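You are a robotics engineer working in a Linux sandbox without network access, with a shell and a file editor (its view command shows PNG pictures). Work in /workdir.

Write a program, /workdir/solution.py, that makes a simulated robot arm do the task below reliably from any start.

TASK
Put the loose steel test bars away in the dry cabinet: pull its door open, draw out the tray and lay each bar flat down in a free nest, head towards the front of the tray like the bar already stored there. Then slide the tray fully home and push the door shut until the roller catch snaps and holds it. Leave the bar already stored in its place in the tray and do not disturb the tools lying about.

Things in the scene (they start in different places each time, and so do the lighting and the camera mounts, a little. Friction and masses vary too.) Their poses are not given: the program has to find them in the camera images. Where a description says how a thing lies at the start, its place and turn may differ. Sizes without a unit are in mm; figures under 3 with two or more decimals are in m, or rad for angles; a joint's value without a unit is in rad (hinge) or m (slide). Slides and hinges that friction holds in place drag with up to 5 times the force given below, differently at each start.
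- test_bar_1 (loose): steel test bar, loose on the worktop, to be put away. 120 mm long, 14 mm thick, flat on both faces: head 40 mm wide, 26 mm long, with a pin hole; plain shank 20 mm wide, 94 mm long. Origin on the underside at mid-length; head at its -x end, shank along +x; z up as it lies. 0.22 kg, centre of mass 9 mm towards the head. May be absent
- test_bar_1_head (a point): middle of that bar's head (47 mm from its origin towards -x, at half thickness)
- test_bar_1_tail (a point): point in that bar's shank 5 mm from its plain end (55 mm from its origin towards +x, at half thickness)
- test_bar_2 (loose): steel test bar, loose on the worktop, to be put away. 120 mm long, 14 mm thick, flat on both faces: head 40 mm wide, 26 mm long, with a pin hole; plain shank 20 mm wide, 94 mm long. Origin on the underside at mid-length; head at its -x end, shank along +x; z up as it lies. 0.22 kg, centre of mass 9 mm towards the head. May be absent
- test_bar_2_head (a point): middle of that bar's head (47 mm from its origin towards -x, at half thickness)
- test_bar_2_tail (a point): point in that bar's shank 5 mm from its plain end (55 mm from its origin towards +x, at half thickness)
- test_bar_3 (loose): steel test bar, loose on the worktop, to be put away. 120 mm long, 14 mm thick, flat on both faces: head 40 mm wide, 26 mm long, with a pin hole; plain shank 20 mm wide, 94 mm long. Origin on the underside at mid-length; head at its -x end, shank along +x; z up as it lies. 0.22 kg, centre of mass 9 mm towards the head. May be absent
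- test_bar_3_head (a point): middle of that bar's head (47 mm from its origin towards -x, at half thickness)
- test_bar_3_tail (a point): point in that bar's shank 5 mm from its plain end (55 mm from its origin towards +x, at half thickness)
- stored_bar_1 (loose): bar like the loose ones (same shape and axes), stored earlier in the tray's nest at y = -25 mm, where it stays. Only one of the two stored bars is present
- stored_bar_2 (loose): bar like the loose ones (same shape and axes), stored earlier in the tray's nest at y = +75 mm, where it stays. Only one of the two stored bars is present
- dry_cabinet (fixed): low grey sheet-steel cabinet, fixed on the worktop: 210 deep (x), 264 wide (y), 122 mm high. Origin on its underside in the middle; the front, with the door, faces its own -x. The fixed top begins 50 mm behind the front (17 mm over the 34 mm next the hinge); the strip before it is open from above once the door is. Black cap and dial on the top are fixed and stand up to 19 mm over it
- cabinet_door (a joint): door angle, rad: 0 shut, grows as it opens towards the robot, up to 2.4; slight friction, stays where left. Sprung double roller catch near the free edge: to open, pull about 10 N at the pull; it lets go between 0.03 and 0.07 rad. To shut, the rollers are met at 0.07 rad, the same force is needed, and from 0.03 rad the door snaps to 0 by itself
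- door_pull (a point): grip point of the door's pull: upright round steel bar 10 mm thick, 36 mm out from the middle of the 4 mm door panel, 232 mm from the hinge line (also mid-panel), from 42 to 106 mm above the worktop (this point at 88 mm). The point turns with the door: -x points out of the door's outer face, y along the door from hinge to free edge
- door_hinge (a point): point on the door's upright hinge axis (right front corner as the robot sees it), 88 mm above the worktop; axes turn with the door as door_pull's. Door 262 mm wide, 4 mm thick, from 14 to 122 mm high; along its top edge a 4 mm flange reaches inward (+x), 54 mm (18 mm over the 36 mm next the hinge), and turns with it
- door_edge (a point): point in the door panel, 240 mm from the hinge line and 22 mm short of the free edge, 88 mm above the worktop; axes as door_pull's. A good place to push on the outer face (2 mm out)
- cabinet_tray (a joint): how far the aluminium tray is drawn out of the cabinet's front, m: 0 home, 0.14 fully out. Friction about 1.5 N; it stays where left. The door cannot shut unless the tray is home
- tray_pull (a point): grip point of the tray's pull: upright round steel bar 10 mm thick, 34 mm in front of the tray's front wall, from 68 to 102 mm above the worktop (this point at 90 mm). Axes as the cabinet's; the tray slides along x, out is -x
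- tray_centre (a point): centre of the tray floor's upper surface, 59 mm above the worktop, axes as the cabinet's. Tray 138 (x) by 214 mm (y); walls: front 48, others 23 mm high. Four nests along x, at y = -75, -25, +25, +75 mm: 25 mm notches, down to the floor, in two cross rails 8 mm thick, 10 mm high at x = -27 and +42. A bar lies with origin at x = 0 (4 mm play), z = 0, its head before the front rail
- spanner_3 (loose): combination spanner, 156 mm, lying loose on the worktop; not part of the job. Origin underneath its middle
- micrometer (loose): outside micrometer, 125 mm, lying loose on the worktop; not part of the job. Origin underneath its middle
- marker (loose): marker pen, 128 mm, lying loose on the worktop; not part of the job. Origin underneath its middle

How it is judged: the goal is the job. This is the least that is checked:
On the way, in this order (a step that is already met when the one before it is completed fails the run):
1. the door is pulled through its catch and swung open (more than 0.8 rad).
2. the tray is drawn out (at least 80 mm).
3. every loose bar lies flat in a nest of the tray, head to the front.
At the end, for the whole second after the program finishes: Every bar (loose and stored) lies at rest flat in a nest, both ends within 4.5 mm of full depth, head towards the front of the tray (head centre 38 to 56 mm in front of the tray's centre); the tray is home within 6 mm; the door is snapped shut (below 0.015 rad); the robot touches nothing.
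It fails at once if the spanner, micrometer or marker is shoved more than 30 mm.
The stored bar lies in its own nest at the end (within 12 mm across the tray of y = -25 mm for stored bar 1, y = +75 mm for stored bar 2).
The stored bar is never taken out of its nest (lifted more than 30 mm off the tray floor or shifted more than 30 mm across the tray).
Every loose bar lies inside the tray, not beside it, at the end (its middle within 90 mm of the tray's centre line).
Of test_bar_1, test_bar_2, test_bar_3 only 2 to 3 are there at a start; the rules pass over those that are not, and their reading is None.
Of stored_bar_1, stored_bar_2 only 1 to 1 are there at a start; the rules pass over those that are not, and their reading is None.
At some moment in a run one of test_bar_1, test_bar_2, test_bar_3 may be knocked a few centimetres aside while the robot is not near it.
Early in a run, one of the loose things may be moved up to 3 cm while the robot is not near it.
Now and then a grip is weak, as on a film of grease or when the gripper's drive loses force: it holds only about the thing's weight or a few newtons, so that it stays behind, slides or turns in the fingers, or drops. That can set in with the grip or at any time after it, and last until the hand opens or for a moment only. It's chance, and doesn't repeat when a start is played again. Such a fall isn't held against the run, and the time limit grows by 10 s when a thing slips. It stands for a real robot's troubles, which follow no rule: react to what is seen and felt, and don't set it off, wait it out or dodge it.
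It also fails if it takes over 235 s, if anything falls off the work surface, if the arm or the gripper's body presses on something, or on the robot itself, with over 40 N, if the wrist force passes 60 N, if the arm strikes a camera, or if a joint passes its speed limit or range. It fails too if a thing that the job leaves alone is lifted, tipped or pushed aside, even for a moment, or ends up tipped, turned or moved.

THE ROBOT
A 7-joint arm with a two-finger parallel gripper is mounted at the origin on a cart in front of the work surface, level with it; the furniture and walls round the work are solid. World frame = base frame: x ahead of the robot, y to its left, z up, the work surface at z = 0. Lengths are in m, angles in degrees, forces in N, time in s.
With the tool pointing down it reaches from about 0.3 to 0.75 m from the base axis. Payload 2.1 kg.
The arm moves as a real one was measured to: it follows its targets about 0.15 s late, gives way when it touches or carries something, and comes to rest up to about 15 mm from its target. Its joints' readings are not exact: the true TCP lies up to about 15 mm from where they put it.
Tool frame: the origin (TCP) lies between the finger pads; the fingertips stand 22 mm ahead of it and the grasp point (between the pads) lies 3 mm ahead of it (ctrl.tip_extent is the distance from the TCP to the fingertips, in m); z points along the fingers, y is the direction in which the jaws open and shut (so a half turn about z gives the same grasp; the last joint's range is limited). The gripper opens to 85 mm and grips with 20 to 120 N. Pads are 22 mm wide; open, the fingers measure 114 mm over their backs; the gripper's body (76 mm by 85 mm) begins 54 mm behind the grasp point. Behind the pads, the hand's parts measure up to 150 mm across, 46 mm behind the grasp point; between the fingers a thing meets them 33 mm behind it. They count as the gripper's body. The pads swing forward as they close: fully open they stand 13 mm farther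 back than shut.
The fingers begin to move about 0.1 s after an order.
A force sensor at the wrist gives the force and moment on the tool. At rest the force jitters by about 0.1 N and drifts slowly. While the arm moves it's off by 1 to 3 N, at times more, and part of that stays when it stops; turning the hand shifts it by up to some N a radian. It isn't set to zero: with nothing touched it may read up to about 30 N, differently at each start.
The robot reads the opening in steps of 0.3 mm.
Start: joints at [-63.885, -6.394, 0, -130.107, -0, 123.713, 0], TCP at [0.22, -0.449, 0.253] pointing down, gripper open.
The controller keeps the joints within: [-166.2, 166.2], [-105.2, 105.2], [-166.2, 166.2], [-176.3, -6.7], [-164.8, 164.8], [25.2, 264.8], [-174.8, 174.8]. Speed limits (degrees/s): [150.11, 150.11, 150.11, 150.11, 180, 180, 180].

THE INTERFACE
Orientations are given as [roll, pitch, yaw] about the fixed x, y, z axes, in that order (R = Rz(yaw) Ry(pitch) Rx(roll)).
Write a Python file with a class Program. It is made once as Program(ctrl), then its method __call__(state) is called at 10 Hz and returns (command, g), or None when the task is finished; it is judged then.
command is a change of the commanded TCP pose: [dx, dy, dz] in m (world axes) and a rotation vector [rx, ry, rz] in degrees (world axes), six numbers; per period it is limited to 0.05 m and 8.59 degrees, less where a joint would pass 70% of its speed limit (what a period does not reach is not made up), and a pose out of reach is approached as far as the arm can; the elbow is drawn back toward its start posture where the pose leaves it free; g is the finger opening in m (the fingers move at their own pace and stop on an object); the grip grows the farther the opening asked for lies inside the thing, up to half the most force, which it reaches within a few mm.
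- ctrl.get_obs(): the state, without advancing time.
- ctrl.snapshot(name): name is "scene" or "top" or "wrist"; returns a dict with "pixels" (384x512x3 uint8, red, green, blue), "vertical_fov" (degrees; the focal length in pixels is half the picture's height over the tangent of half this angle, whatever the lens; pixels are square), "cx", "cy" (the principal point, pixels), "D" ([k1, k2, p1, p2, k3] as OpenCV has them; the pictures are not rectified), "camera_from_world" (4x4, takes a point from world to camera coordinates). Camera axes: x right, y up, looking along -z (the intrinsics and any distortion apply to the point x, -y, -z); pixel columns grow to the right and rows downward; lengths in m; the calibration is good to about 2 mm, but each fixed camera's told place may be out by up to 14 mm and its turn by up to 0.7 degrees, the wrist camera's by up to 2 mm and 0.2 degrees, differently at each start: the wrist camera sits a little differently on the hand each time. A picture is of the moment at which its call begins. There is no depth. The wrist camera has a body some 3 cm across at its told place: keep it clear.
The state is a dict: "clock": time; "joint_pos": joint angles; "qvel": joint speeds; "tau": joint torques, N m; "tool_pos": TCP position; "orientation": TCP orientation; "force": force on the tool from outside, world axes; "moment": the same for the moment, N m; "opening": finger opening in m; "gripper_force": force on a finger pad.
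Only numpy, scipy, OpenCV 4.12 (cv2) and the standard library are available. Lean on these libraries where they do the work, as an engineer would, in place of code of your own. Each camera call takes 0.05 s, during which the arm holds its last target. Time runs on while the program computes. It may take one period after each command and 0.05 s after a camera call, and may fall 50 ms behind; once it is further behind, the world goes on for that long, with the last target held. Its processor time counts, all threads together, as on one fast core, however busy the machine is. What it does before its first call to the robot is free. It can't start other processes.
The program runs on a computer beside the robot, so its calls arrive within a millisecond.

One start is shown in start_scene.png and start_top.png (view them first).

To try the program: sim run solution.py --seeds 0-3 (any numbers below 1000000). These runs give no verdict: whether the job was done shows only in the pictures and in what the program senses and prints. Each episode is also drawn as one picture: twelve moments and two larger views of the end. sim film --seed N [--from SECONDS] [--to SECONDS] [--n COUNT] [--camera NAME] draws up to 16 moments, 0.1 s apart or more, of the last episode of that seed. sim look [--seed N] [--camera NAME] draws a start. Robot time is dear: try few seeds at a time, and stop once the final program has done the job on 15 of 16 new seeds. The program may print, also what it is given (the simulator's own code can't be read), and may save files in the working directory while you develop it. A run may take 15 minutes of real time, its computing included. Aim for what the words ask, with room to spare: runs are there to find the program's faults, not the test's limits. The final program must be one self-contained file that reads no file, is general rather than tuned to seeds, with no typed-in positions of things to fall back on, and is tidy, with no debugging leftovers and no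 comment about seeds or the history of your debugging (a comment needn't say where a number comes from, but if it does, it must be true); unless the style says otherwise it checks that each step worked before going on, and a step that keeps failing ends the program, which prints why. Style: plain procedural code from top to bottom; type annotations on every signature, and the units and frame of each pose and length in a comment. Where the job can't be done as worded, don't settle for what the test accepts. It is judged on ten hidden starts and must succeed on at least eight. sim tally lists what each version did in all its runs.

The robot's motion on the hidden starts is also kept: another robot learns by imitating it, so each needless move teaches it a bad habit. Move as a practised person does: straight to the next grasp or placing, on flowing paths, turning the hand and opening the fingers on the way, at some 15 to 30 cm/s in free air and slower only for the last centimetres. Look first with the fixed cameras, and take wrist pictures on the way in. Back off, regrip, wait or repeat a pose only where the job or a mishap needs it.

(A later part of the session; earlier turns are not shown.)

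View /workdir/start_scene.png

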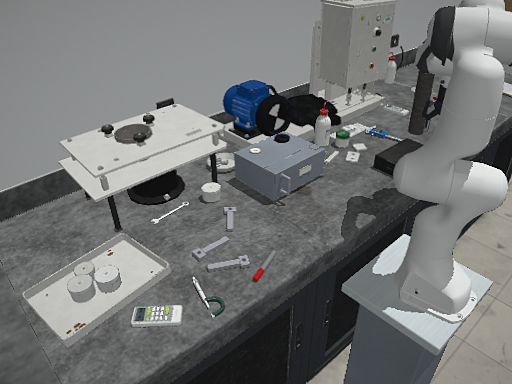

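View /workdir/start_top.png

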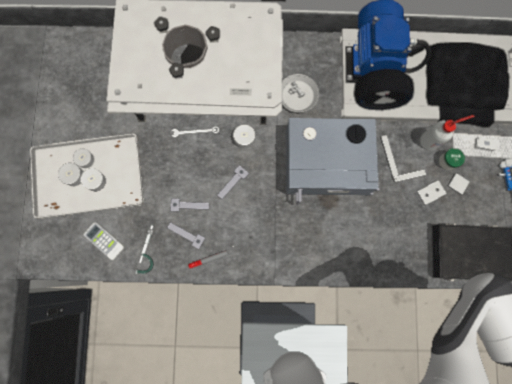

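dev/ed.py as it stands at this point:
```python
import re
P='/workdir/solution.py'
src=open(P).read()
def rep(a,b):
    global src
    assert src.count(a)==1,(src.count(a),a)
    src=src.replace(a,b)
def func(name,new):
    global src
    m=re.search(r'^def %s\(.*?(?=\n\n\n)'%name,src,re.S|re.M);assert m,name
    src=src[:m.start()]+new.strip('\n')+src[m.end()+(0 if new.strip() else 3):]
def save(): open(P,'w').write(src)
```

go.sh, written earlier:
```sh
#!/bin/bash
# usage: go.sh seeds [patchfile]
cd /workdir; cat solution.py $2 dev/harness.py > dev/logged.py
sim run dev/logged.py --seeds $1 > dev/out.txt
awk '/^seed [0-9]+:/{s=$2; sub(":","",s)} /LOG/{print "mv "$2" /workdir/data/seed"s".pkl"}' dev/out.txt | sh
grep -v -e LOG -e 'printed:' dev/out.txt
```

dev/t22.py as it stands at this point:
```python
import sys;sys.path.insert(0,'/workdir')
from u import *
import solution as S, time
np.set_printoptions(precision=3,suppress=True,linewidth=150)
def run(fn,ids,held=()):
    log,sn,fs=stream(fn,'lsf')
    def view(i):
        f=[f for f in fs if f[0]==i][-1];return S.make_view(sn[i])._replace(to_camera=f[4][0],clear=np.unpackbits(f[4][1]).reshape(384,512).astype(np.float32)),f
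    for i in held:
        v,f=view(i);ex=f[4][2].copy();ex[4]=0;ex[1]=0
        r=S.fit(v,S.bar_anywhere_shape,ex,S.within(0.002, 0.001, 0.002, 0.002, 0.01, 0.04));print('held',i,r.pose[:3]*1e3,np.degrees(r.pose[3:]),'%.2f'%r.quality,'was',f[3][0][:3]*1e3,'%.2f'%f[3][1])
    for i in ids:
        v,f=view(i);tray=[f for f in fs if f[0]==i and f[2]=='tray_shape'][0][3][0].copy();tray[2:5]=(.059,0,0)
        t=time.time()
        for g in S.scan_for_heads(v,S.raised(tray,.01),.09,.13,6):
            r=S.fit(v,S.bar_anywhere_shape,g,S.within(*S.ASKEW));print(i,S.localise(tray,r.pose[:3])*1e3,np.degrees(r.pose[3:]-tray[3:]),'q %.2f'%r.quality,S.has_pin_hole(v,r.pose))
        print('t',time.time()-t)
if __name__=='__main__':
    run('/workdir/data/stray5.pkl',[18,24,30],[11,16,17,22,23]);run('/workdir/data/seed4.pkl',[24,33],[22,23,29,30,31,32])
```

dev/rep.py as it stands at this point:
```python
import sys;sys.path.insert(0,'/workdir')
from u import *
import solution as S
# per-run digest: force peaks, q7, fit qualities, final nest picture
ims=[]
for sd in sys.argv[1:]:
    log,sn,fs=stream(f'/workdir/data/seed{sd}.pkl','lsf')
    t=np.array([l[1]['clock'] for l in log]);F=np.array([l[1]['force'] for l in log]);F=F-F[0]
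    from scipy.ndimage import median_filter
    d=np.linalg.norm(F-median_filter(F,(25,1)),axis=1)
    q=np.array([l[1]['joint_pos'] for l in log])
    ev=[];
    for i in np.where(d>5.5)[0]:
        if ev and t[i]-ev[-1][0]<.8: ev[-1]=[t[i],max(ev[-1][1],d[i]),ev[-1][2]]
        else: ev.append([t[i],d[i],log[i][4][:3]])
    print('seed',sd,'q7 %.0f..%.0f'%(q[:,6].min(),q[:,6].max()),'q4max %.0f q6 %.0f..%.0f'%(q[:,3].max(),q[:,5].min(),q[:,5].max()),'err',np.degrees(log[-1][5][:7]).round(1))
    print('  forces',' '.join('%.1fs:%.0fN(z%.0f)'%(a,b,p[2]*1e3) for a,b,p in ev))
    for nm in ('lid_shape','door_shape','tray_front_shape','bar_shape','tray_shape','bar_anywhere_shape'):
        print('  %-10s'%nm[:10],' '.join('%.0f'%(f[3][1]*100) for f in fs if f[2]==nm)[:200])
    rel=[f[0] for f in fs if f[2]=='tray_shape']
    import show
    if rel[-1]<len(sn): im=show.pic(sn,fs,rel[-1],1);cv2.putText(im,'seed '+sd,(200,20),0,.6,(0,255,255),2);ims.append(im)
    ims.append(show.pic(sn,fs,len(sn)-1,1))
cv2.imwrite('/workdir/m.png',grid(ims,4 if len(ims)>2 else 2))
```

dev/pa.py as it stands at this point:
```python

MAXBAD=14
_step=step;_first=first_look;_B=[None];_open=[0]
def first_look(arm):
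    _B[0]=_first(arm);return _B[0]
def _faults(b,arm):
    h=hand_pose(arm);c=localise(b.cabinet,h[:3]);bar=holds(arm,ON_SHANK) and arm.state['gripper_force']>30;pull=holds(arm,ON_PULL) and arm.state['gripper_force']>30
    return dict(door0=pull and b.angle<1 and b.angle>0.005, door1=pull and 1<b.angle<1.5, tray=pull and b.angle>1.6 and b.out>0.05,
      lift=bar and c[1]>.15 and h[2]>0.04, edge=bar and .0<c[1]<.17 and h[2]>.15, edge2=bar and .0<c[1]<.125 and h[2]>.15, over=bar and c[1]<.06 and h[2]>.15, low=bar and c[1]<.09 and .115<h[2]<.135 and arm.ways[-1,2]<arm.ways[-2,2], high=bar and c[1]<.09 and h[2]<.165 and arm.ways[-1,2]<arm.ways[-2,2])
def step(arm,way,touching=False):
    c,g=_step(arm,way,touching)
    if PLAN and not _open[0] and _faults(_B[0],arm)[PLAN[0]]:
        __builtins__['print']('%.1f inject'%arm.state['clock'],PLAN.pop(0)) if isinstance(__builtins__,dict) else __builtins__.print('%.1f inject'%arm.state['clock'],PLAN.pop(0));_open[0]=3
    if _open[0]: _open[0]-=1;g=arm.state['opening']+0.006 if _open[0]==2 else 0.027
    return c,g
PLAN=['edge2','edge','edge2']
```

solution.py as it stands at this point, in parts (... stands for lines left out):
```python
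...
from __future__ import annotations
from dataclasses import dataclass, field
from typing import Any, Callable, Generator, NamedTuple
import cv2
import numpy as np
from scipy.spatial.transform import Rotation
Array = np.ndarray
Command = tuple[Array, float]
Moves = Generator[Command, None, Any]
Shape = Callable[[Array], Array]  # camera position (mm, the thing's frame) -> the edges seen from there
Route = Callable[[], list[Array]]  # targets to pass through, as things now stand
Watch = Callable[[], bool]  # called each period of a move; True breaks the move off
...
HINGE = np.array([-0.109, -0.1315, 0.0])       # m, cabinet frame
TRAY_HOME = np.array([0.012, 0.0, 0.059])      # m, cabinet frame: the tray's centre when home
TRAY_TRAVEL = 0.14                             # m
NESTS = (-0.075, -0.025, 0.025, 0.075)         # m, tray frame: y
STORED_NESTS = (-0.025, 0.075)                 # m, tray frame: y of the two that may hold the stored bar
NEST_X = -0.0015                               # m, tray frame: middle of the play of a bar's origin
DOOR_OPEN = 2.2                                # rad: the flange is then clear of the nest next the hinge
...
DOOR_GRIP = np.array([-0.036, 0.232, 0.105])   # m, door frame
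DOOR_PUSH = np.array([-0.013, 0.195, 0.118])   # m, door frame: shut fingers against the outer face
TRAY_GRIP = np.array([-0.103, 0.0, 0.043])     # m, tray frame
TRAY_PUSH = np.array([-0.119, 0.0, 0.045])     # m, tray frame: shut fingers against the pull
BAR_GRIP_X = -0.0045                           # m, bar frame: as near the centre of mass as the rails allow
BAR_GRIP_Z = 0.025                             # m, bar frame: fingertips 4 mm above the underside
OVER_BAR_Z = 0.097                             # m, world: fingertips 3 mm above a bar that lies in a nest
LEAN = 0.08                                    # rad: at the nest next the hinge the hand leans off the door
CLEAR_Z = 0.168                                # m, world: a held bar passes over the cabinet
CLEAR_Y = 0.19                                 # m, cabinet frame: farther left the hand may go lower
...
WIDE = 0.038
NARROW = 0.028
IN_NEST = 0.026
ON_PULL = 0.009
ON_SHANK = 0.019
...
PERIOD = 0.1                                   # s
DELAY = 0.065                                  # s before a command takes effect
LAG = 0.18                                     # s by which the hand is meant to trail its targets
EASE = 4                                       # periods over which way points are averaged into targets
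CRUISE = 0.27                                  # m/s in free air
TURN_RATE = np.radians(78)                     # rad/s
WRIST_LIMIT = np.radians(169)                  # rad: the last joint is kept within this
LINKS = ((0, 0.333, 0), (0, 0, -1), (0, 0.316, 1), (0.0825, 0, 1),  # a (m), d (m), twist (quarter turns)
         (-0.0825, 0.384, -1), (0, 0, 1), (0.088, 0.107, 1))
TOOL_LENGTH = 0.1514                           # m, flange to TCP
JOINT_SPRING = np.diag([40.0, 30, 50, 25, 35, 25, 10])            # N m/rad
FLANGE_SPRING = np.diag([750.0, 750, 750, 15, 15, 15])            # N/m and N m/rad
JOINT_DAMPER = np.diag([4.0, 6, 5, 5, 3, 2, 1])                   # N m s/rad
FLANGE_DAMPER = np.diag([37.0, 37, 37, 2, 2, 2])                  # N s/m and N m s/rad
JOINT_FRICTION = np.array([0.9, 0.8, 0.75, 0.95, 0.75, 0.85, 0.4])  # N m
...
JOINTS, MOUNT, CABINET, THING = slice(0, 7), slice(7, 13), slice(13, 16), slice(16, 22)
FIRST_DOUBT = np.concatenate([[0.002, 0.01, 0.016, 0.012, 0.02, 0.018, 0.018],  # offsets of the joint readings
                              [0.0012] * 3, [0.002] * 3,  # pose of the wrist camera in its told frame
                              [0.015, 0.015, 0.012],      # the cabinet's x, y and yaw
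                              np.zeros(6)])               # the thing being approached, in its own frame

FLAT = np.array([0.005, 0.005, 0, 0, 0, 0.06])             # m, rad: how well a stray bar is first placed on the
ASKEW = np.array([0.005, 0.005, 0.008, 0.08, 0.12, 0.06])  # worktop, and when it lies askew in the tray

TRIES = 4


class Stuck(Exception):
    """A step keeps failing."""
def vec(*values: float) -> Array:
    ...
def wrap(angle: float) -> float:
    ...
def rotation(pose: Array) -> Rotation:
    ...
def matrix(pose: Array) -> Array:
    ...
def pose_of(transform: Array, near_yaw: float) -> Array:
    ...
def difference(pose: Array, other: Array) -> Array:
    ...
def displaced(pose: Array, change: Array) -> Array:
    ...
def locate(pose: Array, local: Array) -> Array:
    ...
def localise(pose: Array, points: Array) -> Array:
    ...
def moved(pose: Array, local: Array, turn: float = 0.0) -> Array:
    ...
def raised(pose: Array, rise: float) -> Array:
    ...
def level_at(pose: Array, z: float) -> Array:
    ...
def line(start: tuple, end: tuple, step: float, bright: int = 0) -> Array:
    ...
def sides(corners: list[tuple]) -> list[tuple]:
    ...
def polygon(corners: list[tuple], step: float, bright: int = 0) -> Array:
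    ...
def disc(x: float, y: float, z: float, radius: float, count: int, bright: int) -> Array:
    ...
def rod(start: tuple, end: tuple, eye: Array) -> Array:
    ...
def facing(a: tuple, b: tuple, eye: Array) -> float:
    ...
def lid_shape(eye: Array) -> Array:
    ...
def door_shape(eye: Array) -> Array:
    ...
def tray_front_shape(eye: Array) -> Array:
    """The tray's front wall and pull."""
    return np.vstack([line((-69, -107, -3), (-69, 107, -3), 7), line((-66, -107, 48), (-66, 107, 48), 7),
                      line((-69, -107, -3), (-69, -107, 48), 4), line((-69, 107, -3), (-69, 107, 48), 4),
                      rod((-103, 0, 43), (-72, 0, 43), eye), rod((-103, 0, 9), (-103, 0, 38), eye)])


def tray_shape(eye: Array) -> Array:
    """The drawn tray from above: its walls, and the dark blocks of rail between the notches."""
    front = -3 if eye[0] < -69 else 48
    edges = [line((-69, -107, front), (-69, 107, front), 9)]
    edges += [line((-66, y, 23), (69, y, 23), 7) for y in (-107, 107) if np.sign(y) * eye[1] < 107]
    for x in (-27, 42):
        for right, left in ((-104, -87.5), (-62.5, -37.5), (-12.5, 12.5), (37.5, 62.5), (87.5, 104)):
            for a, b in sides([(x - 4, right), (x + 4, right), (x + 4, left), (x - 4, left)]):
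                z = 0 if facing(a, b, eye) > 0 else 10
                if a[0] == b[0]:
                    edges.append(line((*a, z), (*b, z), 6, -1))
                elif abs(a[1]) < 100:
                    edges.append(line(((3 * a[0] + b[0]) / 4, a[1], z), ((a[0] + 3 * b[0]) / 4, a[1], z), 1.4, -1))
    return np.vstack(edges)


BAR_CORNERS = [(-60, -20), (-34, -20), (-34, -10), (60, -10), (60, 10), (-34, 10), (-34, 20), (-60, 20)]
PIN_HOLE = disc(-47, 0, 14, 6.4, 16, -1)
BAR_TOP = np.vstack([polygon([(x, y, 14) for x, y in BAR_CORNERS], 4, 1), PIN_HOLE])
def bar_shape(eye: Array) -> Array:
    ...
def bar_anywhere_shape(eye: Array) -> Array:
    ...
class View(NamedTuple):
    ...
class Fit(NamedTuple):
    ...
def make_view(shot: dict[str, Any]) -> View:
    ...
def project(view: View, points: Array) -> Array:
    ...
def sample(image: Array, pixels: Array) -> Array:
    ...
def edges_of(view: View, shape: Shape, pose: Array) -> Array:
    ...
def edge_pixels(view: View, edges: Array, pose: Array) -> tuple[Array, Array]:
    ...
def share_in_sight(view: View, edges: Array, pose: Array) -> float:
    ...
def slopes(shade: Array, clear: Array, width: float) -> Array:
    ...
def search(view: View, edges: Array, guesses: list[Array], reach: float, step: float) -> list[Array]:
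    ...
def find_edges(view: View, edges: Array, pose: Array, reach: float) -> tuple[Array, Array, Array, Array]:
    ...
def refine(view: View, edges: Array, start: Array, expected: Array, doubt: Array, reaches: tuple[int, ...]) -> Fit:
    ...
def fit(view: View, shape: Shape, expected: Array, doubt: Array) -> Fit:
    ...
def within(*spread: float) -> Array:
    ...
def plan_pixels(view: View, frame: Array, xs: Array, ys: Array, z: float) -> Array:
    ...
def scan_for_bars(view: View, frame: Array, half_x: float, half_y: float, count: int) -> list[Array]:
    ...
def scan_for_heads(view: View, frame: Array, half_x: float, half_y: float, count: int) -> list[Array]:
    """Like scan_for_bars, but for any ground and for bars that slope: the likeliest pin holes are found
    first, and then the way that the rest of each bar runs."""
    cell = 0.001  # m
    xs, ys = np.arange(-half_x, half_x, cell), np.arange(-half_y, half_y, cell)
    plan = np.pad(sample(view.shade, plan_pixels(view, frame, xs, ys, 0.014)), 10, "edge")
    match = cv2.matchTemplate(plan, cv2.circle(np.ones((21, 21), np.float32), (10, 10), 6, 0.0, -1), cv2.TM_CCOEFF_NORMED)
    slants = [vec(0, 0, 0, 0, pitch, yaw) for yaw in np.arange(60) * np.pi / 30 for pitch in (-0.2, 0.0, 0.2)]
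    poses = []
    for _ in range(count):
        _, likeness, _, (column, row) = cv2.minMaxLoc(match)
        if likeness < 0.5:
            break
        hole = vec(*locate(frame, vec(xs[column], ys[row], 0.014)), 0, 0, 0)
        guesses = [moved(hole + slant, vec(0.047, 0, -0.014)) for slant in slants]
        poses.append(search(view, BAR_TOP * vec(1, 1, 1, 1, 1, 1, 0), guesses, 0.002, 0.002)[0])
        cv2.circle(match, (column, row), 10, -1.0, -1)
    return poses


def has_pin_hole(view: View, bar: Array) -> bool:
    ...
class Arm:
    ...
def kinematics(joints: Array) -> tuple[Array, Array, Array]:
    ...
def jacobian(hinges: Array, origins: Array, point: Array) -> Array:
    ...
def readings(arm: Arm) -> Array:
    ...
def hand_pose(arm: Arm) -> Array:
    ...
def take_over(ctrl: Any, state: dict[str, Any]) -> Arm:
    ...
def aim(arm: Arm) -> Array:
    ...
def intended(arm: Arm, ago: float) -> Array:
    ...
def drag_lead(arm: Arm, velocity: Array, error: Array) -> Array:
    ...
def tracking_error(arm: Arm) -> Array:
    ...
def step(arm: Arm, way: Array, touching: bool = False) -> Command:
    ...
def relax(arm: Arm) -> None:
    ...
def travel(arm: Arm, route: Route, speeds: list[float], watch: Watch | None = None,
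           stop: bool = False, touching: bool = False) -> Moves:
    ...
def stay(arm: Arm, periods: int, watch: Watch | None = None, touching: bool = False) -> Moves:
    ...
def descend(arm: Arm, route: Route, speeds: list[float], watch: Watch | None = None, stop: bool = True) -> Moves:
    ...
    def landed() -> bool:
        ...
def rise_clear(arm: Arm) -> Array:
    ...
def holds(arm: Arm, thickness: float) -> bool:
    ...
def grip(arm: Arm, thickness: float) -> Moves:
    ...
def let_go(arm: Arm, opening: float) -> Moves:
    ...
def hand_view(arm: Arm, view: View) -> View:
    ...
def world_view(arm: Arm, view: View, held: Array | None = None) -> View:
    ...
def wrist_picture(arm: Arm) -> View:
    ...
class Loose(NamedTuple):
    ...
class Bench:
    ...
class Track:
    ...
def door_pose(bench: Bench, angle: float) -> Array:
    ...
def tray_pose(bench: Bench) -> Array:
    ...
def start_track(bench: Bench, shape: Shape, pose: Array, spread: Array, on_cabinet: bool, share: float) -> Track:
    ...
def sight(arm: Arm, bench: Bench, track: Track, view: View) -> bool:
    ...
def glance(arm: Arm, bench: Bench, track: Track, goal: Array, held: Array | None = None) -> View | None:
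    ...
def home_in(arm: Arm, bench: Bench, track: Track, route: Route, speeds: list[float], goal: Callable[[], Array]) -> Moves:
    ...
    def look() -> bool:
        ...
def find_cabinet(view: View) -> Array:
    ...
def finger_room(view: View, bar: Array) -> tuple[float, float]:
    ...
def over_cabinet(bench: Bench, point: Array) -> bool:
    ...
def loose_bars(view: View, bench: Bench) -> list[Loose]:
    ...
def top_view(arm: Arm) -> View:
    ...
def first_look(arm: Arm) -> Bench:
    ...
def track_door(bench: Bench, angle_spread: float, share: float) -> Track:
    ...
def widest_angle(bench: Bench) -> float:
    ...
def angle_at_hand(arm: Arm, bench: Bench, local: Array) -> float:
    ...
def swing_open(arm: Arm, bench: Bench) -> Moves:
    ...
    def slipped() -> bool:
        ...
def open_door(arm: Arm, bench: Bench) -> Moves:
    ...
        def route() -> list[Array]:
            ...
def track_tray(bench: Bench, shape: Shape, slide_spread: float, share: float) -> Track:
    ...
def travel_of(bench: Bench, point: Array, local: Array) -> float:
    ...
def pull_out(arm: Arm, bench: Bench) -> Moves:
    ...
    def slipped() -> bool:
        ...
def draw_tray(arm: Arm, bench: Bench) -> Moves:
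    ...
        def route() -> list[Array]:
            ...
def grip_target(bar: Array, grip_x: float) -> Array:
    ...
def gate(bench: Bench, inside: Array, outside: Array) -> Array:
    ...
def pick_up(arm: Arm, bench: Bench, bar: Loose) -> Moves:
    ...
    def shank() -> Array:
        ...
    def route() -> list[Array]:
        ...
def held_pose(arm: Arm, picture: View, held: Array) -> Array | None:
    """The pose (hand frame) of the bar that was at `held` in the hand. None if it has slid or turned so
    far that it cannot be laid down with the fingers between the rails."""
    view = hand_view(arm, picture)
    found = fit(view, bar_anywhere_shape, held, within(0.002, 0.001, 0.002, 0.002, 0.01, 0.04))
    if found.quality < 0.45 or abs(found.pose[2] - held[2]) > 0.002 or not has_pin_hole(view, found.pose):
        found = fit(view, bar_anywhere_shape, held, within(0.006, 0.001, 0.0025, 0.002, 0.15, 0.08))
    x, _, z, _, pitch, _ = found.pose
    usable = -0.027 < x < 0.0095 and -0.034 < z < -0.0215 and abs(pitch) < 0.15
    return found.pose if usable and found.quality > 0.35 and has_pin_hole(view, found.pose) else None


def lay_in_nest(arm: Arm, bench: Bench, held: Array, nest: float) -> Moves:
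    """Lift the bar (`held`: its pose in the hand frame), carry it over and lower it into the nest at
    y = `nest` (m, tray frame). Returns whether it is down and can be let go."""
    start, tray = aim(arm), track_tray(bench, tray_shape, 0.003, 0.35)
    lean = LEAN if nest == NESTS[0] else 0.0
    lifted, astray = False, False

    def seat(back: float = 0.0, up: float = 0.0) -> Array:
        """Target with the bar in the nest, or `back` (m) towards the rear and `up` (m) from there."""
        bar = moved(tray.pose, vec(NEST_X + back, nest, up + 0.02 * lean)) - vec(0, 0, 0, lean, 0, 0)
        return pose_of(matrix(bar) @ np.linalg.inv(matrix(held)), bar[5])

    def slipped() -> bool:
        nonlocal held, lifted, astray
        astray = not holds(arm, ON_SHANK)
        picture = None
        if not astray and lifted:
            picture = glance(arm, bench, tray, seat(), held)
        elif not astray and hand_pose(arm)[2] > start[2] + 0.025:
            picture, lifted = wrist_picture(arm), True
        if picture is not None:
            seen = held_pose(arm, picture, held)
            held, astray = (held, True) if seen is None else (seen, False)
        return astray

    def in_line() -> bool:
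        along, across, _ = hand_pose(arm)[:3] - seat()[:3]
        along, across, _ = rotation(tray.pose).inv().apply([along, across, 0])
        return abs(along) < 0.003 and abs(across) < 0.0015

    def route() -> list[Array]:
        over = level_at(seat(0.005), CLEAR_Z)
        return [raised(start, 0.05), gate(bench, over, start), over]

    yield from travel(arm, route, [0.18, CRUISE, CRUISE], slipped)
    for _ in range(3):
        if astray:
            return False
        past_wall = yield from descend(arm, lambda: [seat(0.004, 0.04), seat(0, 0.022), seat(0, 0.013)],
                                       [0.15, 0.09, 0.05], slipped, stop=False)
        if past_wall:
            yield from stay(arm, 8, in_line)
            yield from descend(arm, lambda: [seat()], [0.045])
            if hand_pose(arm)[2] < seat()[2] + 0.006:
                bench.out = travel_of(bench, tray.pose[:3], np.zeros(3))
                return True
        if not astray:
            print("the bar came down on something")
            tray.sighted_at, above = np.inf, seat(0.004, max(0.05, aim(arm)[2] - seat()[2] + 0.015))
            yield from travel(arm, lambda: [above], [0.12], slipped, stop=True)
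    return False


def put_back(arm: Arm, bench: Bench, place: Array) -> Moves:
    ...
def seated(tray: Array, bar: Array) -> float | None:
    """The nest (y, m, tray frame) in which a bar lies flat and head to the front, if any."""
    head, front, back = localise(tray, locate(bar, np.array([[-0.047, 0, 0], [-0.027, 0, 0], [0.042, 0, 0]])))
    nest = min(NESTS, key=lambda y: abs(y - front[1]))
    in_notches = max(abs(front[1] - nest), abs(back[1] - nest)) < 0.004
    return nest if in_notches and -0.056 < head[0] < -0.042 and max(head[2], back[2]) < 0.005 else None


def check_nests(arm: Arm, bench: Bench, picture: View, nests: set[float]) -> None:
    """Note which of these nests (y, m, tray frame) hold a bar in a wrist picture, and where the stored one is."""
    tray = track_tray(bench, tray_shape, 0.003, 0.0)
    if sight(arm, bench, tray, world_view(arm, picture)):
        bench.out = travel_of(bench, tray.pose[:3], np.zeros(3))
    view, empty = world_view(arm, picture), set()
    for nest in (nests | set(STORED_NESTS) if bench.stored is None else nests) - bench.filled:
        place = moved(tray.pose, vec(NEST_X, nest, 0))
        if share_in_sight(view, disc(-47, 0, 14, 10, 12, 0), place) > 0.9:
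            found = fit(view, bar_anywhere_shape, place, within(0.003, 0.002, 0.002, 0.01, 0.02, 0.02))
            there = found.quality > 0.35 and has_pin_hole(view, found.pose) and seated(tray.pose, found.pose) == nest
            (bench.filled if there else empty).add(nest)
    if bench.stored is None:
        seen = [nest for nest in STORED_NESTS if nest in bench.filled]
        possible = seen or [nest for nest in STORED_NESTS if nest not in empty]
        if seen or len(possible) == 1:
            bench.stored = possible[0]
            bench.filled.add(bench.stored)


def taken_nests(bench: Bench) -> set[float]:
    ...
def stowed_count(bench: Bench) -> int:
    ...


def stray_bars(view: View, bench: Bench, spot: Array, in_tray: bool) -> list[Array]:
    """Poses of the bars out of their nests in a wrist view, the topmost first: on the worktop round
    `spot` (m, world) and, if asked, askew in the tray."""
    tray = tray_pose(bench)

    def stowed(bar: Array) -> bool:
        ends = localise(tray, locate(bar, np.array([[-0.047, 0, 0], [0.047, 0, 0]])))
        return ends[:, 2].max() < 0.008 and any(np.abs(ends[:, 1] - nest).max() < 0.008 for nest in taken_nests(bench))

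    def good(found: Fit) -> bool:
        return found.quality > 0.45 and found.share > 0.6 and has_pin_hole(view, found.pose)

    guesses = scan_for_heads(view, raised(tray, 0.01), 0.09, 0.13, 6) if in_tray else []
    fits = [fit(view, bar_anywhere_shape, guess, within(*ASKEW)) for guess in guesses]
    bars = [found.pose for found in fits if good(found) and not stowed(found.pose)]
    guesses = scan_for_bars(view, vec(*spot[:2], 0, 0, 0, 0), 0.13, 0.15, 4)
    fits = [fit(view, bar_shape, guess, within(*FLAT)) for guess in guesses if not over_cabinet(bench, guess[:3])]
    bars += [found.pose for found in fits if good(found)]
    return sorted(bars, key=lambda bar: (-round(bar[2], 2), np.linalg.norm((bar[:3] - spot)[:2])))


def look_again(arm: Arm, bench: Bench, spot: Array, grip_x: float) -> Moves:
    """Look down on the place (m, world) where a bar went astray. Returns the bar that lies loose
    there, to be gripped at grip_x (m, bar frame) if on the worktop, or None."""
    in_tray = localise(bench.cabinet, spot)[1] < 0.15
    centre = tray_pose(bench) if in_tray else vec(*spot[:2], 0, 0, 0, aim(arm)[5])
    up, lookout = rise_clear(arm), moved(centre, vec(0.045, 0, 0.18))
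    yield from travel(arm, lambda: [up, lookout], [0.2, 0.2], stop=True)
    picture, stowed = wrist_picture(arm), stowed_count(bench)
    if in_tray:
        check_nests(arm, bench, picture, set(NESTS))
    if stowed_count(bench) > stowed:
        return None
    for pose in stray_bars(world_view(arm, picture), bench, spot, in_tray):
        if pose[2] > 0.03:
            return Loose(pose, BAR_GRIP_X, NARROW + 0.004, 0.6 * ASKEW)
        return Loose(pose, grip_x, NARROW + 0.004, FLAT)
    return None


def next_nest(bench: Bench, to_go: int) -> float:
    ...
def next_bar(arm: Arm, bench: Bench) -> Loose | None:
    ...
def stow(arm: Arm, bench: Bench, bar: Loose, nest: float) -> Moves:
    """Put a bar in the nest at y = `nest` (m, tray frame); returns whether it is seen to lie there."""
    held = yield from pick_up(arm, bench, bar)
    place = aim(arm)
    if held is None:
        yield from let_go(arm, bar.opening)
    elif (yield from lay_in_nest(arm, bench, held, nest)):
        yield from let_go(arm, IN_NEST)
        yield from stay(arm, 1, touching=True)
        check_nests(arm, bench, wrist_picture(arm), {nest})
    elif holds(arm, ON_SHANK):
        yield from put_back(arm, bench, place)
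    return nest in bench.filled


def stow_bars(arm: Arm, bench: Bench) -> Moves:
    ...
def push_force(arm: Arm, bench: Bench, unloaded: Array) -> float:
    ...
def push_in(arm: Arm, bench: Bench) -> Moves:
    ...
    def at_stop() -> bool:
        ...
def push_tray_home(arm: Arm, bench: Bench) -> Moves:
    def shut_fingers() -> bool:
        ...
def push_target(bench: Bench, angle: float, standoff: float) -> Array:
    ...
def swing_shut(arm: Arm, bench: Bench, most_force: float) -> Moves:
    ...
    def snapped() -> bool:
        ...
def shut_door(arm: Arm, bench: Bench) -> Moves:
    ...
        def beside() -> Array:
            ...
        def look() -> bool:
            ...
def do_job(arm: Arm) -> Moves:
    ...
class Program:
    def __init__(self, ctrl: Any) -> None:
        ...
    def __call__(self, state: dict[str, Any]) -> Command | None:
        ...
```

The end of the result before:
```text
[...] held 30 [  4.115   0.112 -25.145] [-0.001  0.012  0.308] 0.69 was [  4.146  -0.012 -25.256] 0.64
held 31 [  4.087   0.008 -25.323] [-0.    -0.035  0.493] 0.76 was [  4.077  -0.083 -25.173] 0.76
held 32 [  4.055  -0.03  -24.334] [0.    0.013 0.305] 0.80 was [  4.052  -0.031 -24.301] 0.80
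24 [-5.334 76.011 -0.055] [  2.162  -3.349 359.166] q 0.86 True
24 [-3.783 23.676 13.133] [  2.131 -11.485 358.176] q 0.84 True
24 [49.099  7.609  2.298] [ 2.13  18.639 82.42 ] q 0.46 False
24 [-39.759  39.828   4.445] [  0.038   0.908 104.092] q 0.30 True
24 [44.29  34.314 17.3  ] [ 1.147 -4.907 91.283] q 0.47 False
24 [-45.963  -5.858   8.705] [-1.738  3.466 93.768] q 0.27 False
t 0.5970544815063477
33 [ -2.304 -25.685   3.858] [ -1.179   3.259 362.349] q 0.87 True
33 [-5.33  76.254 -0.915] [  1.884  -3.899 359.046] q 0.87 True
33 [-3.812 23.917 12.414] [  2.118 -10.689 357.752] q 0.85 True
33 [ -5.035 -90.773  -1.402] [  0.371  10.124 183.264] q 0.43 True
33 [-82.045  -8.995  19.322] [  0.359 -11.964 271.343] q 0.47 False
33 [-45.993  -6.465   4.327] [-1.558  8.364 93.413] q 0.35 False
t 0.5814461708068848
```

```bash
cd /workdir/dev && cat > t23.py <<'E'
from t22 import *
log,sn,fs=stream('/workdir/data/seed4.pkl','lsf');i=33
f=[f for f in fs if f[0]==i][-1];v=S.make_view(sn[i])._replace(to_camera=f[4][0],clear=np.unpackbits(f[4][1]).reshape(384,512).astype(np.float32))
tray=[f for f in fs if f[0]==i and f[2]=='tray_shape'][0][3][0].copy();tray[2:5]=(.059,0,0)
k=5;im=cv2.resize(sn[i]['pixels'][...,::-1].copy(),None,fx=k,fy=k,interpolation=cv2.INTER_CUBIC)
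for g in S.scan_for_heads(v,S.raised(tray,.01),.09,.13,3):
    print(np.degrees(g[3:]));r=S.fit(v,S.bar_anywhere_shape,g,S.within(*S.ASKEW))
    for u in S.edge_pixels(v,S.edges_of(v,S.bar_anywhere_shape,r.pose),r.pose)[0]: cv2.circle(im,tuple(np.round((u+.5)*k-.5).astype(int)),2,(0,0,255),-1)
cv2.imwrite('/workdir/m.png',im[100:1200,800:2000]);print(S.localise(tray,np.linalg.inv(v.to_camera)[:3,3]))
E
python3 t23.py
```

View /workdir/m.png

```text
[  0.     11.459 354.   ]
[  0.    -11.459 348.   ]
[  0.    -11.459 348.   ]
[-0.042  0.006  0.298]
```

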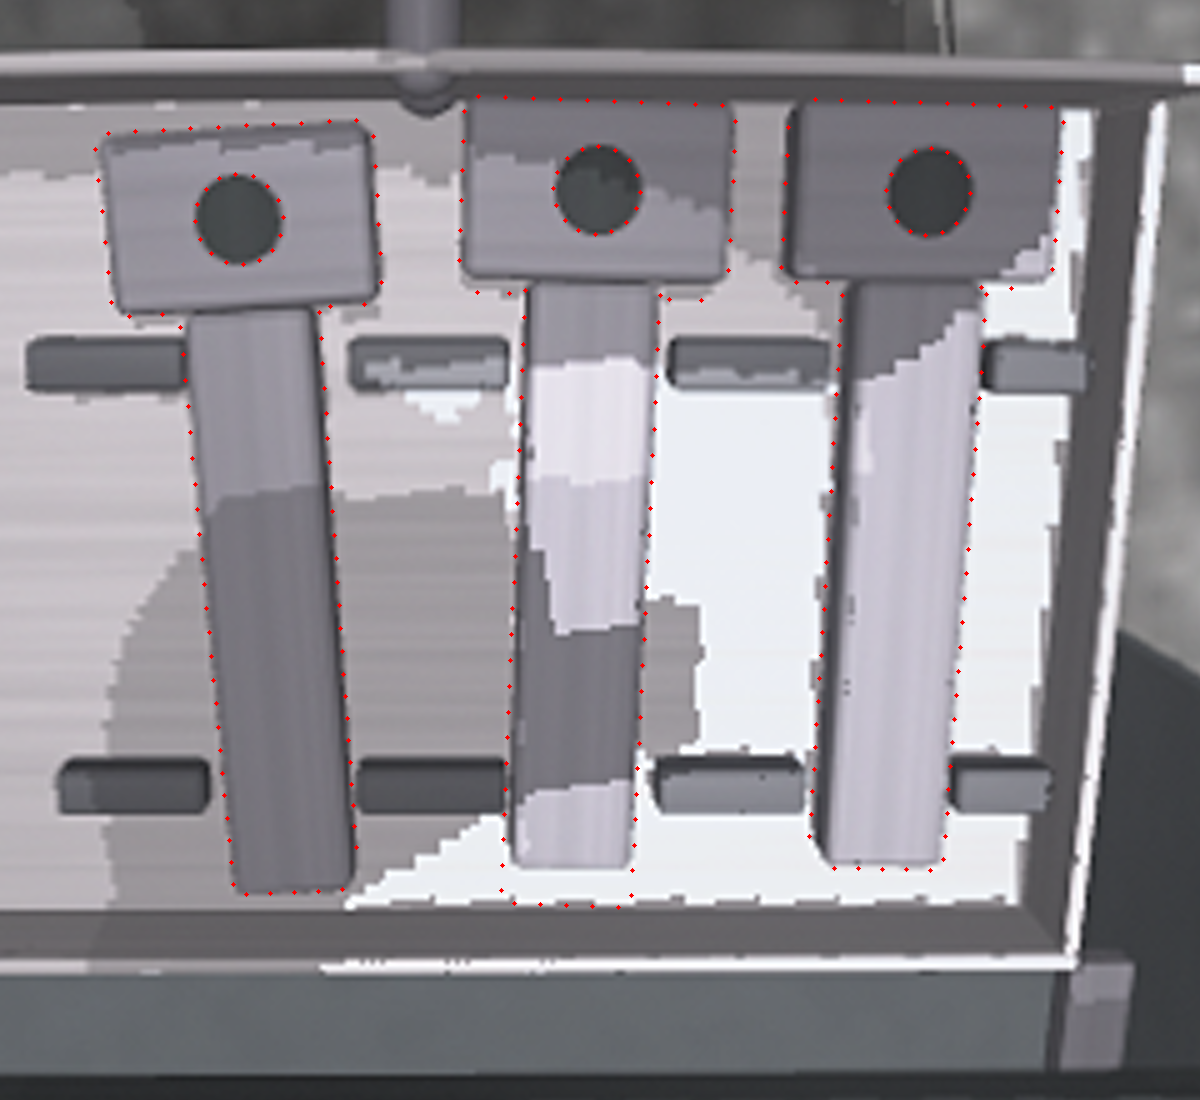

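```bash
cd /workdir/dev && cat > e33.py <<'E'
from ed import *
rep('''    slants = [vec(0, 0, 0, 0, pitch, yaw) for yaw in np.arange(60) * np.pi / 30 for pitch in (-0.2, 0.0, 0.2)]
''','')
rep('''        hole = vec(*locate(frame, vec(xs[column], ys[row], 0.014)), 0, 0, 0)
        guesses = [moved(hole + slant, vec(0.047, 0, -0.014)) for slant in slants]
''','''        head = vec(xs[column], ys[row], 0)
        guesses = [moved(moved(frame, head, yaw), vec(0.047, 0, 0)) for yaw in np.arange(120) * np.pi / 60]
''')
rep('''but for any ground and for bars that slope: the likeliest pin holes are found
    first, and then the way that the rest of each bar runs."""''','''but on any ground: the likeliest pin holes are found first, and then the way
    that the rest of each bar runs."""''')
rep("0.008, 0.08, 0.12, 0.06])","0.008, 0.06, 0.1, 0.06])")
rep("abs(pitch) < 0.15","abs(pitch) < 0.26")
func('check_nests','''
def fit_in_nest(view: View, tray: Array, nest: float) -> Fit:
    """Fit a bar to the picture, taking it to lie in the nest at y = `nest` (m, tray frame)."""
    return fit(view, bar_anywhere_shape, moved(tray, vec(NEST_X, nest, 0)), within(0.003, 0.002, 0.002, 0.01, 0.02, 0.02))


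def check_nests(arm: Arm, bench: Bench, picture: View, nests: set[float], least_quality: float) -> None:
    """Note which of these nests (y, m, tray frame) hold a bar in a wrist picture, and where the stored one is."""
    tray = track_tray(bench, tray_shape, 0.003, 0.0)
    if sight(arm, bench, tray, world_view(arm, picture)):
        bench.out = travel_of(bench, tray.pose[:3], np.zeros(3))
    view, empty = world_view(arm, picture), set()
    for nest in (nests | set(STORED_NESTS) if bench.stored is None else nests) - bench.filled:
        if share_in_sight(view, disc(-47, 0, 14, 10, 12, 0), moved(tray.pose, vec(NEST_X, nest, 0))) > 0.9:
            found = fit_in_nest(view, tray.pose, nest)
            if found.quality > least_quality and has_pin_hole(view, found.pose) and seated(tray.pose, found.pose) == nest:
                bench.filled.add(nest)
            elif found.quality < 0.35:
                empty.add(nest)
    if bench.stored is None:
        seen = [nest for nest in STORED_NESTS if nest in bench.filled]
        possible = seen or [nest for nest in STORED_NESTS if nest not in empty]
        if seen or len(possible) == 1:
            bench.stored = possible[0]
            bench.filled.add(bench.stored)
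''')
rep("picture, set(NESTS))","picture, set(NESTS), 0.6)")
rep("wrist_picture(arm), {nest})","wrist_picture(arm), {nest}, 0.35)")
rep('''    def stowed(bar: Array) -> bool:
        ends = localise(tray, locate(bar, np.array([[-0.047, 0, 0], [0.047, 0, 0]])))
        return ends[:, 2].max() < 0.008 and any(np.abs(ends[:, 1] - nest).max() < 0.008 for nest in taken_nests(bench))
''','''    def stowed(found: Fit) -> bool:
        near = [nest for nest in taken_nests(bench) if abs(localise(tray, found.pose[:3])[1] - nest) < 0.015]
        return any(fit_in_nest(view, tray, nest).quality > found.quality - 0.12 for nest in near)
''')
rep("not stowed(found.pose)]","not stowed(found)]")
rep("found.quality > 0.45 and found.share > 0.6","found.quality > 0.52 and found.share > 0.6")
save()
E
python3 e33.py; python3 t22.py | grep -v -e held -e False; (cat inject.py; echo "PLAN=['edge2','edge','edge2']") > pa.py; ./go.sh 5 dev/pa.py
```

```text
18 [ 3.884 56.007  9.029] [  1.998  -0.555 342.957] q 0.78 True
t 0.5105178356170654
24 [ 5.62  88.573 13.281] [ 1.363 -1.215  5.783] q 0.72 True
24 [ 2.27  22.735  2.416] [-0.715  2.335  0.855] q 0.86 True
24 [-49.816   0.278   8.938] [ -1.189  -0.695 119.137] q 0.21 True
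t 0.510000467300415
30 [ 2.37  90.199  7.156] [2.148 2.539 6.472] q 0.84 True
30 [ 2.101 23.033  2.014] [0.092 2.335 0.623] q 0.85 True
30 [ -7.021 -94.507  10.954] [ -0.055  -1.359 297.09 ] q 0.28 True
t 0.4796013832092285
24 [-5.684 76.074 -0.602] [ 1.634 -0.585 -0.156] q 0.88 True
24 [-5.765 23.908  1.816] [-1.022  1.459 -0.825] q 0.86 True
24 [-39.875  39.736   3.647] [  0.159   0.618 104.372] q 0.32 True
t 0.5387101173400879
33 [ -1.782 -25.747   2.33 ] [-0.575  1.004  2.591] q 0.88 True
33 [-5.508 76.331 -1.314] [ 1.604 -1.274 -0.268] q 0.88 True
33 [-4.057 23.967 10.344] [  1.263  -5.773 358.202] q 0.85 True
t 0.3337414264678955
seed 5: ran (56.35 s, 1.3 s of it while the program computed)
  peaks (forces smoothed over 0.04 s; joint_speed as a share of its limit): {'wrist_N': 24.93, 'joint_speed': 0.59}
    19.1 inject edge2
    19.3 a bar went astray
    25.4 inject edge
    25.6 a bar went astray
    29.0 a bar went astray
    33.1 a finger stands on the tray: drawing the bar towards the middle
    34.0 a bar went astray
    38.4 inject edge2
    38.5 a bar went astray
    55.0 done: 3 bars in the tray, tray home, door shut
seed 5 drawn, picture: /workdir/pics/film_28_5.png
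1 run
```

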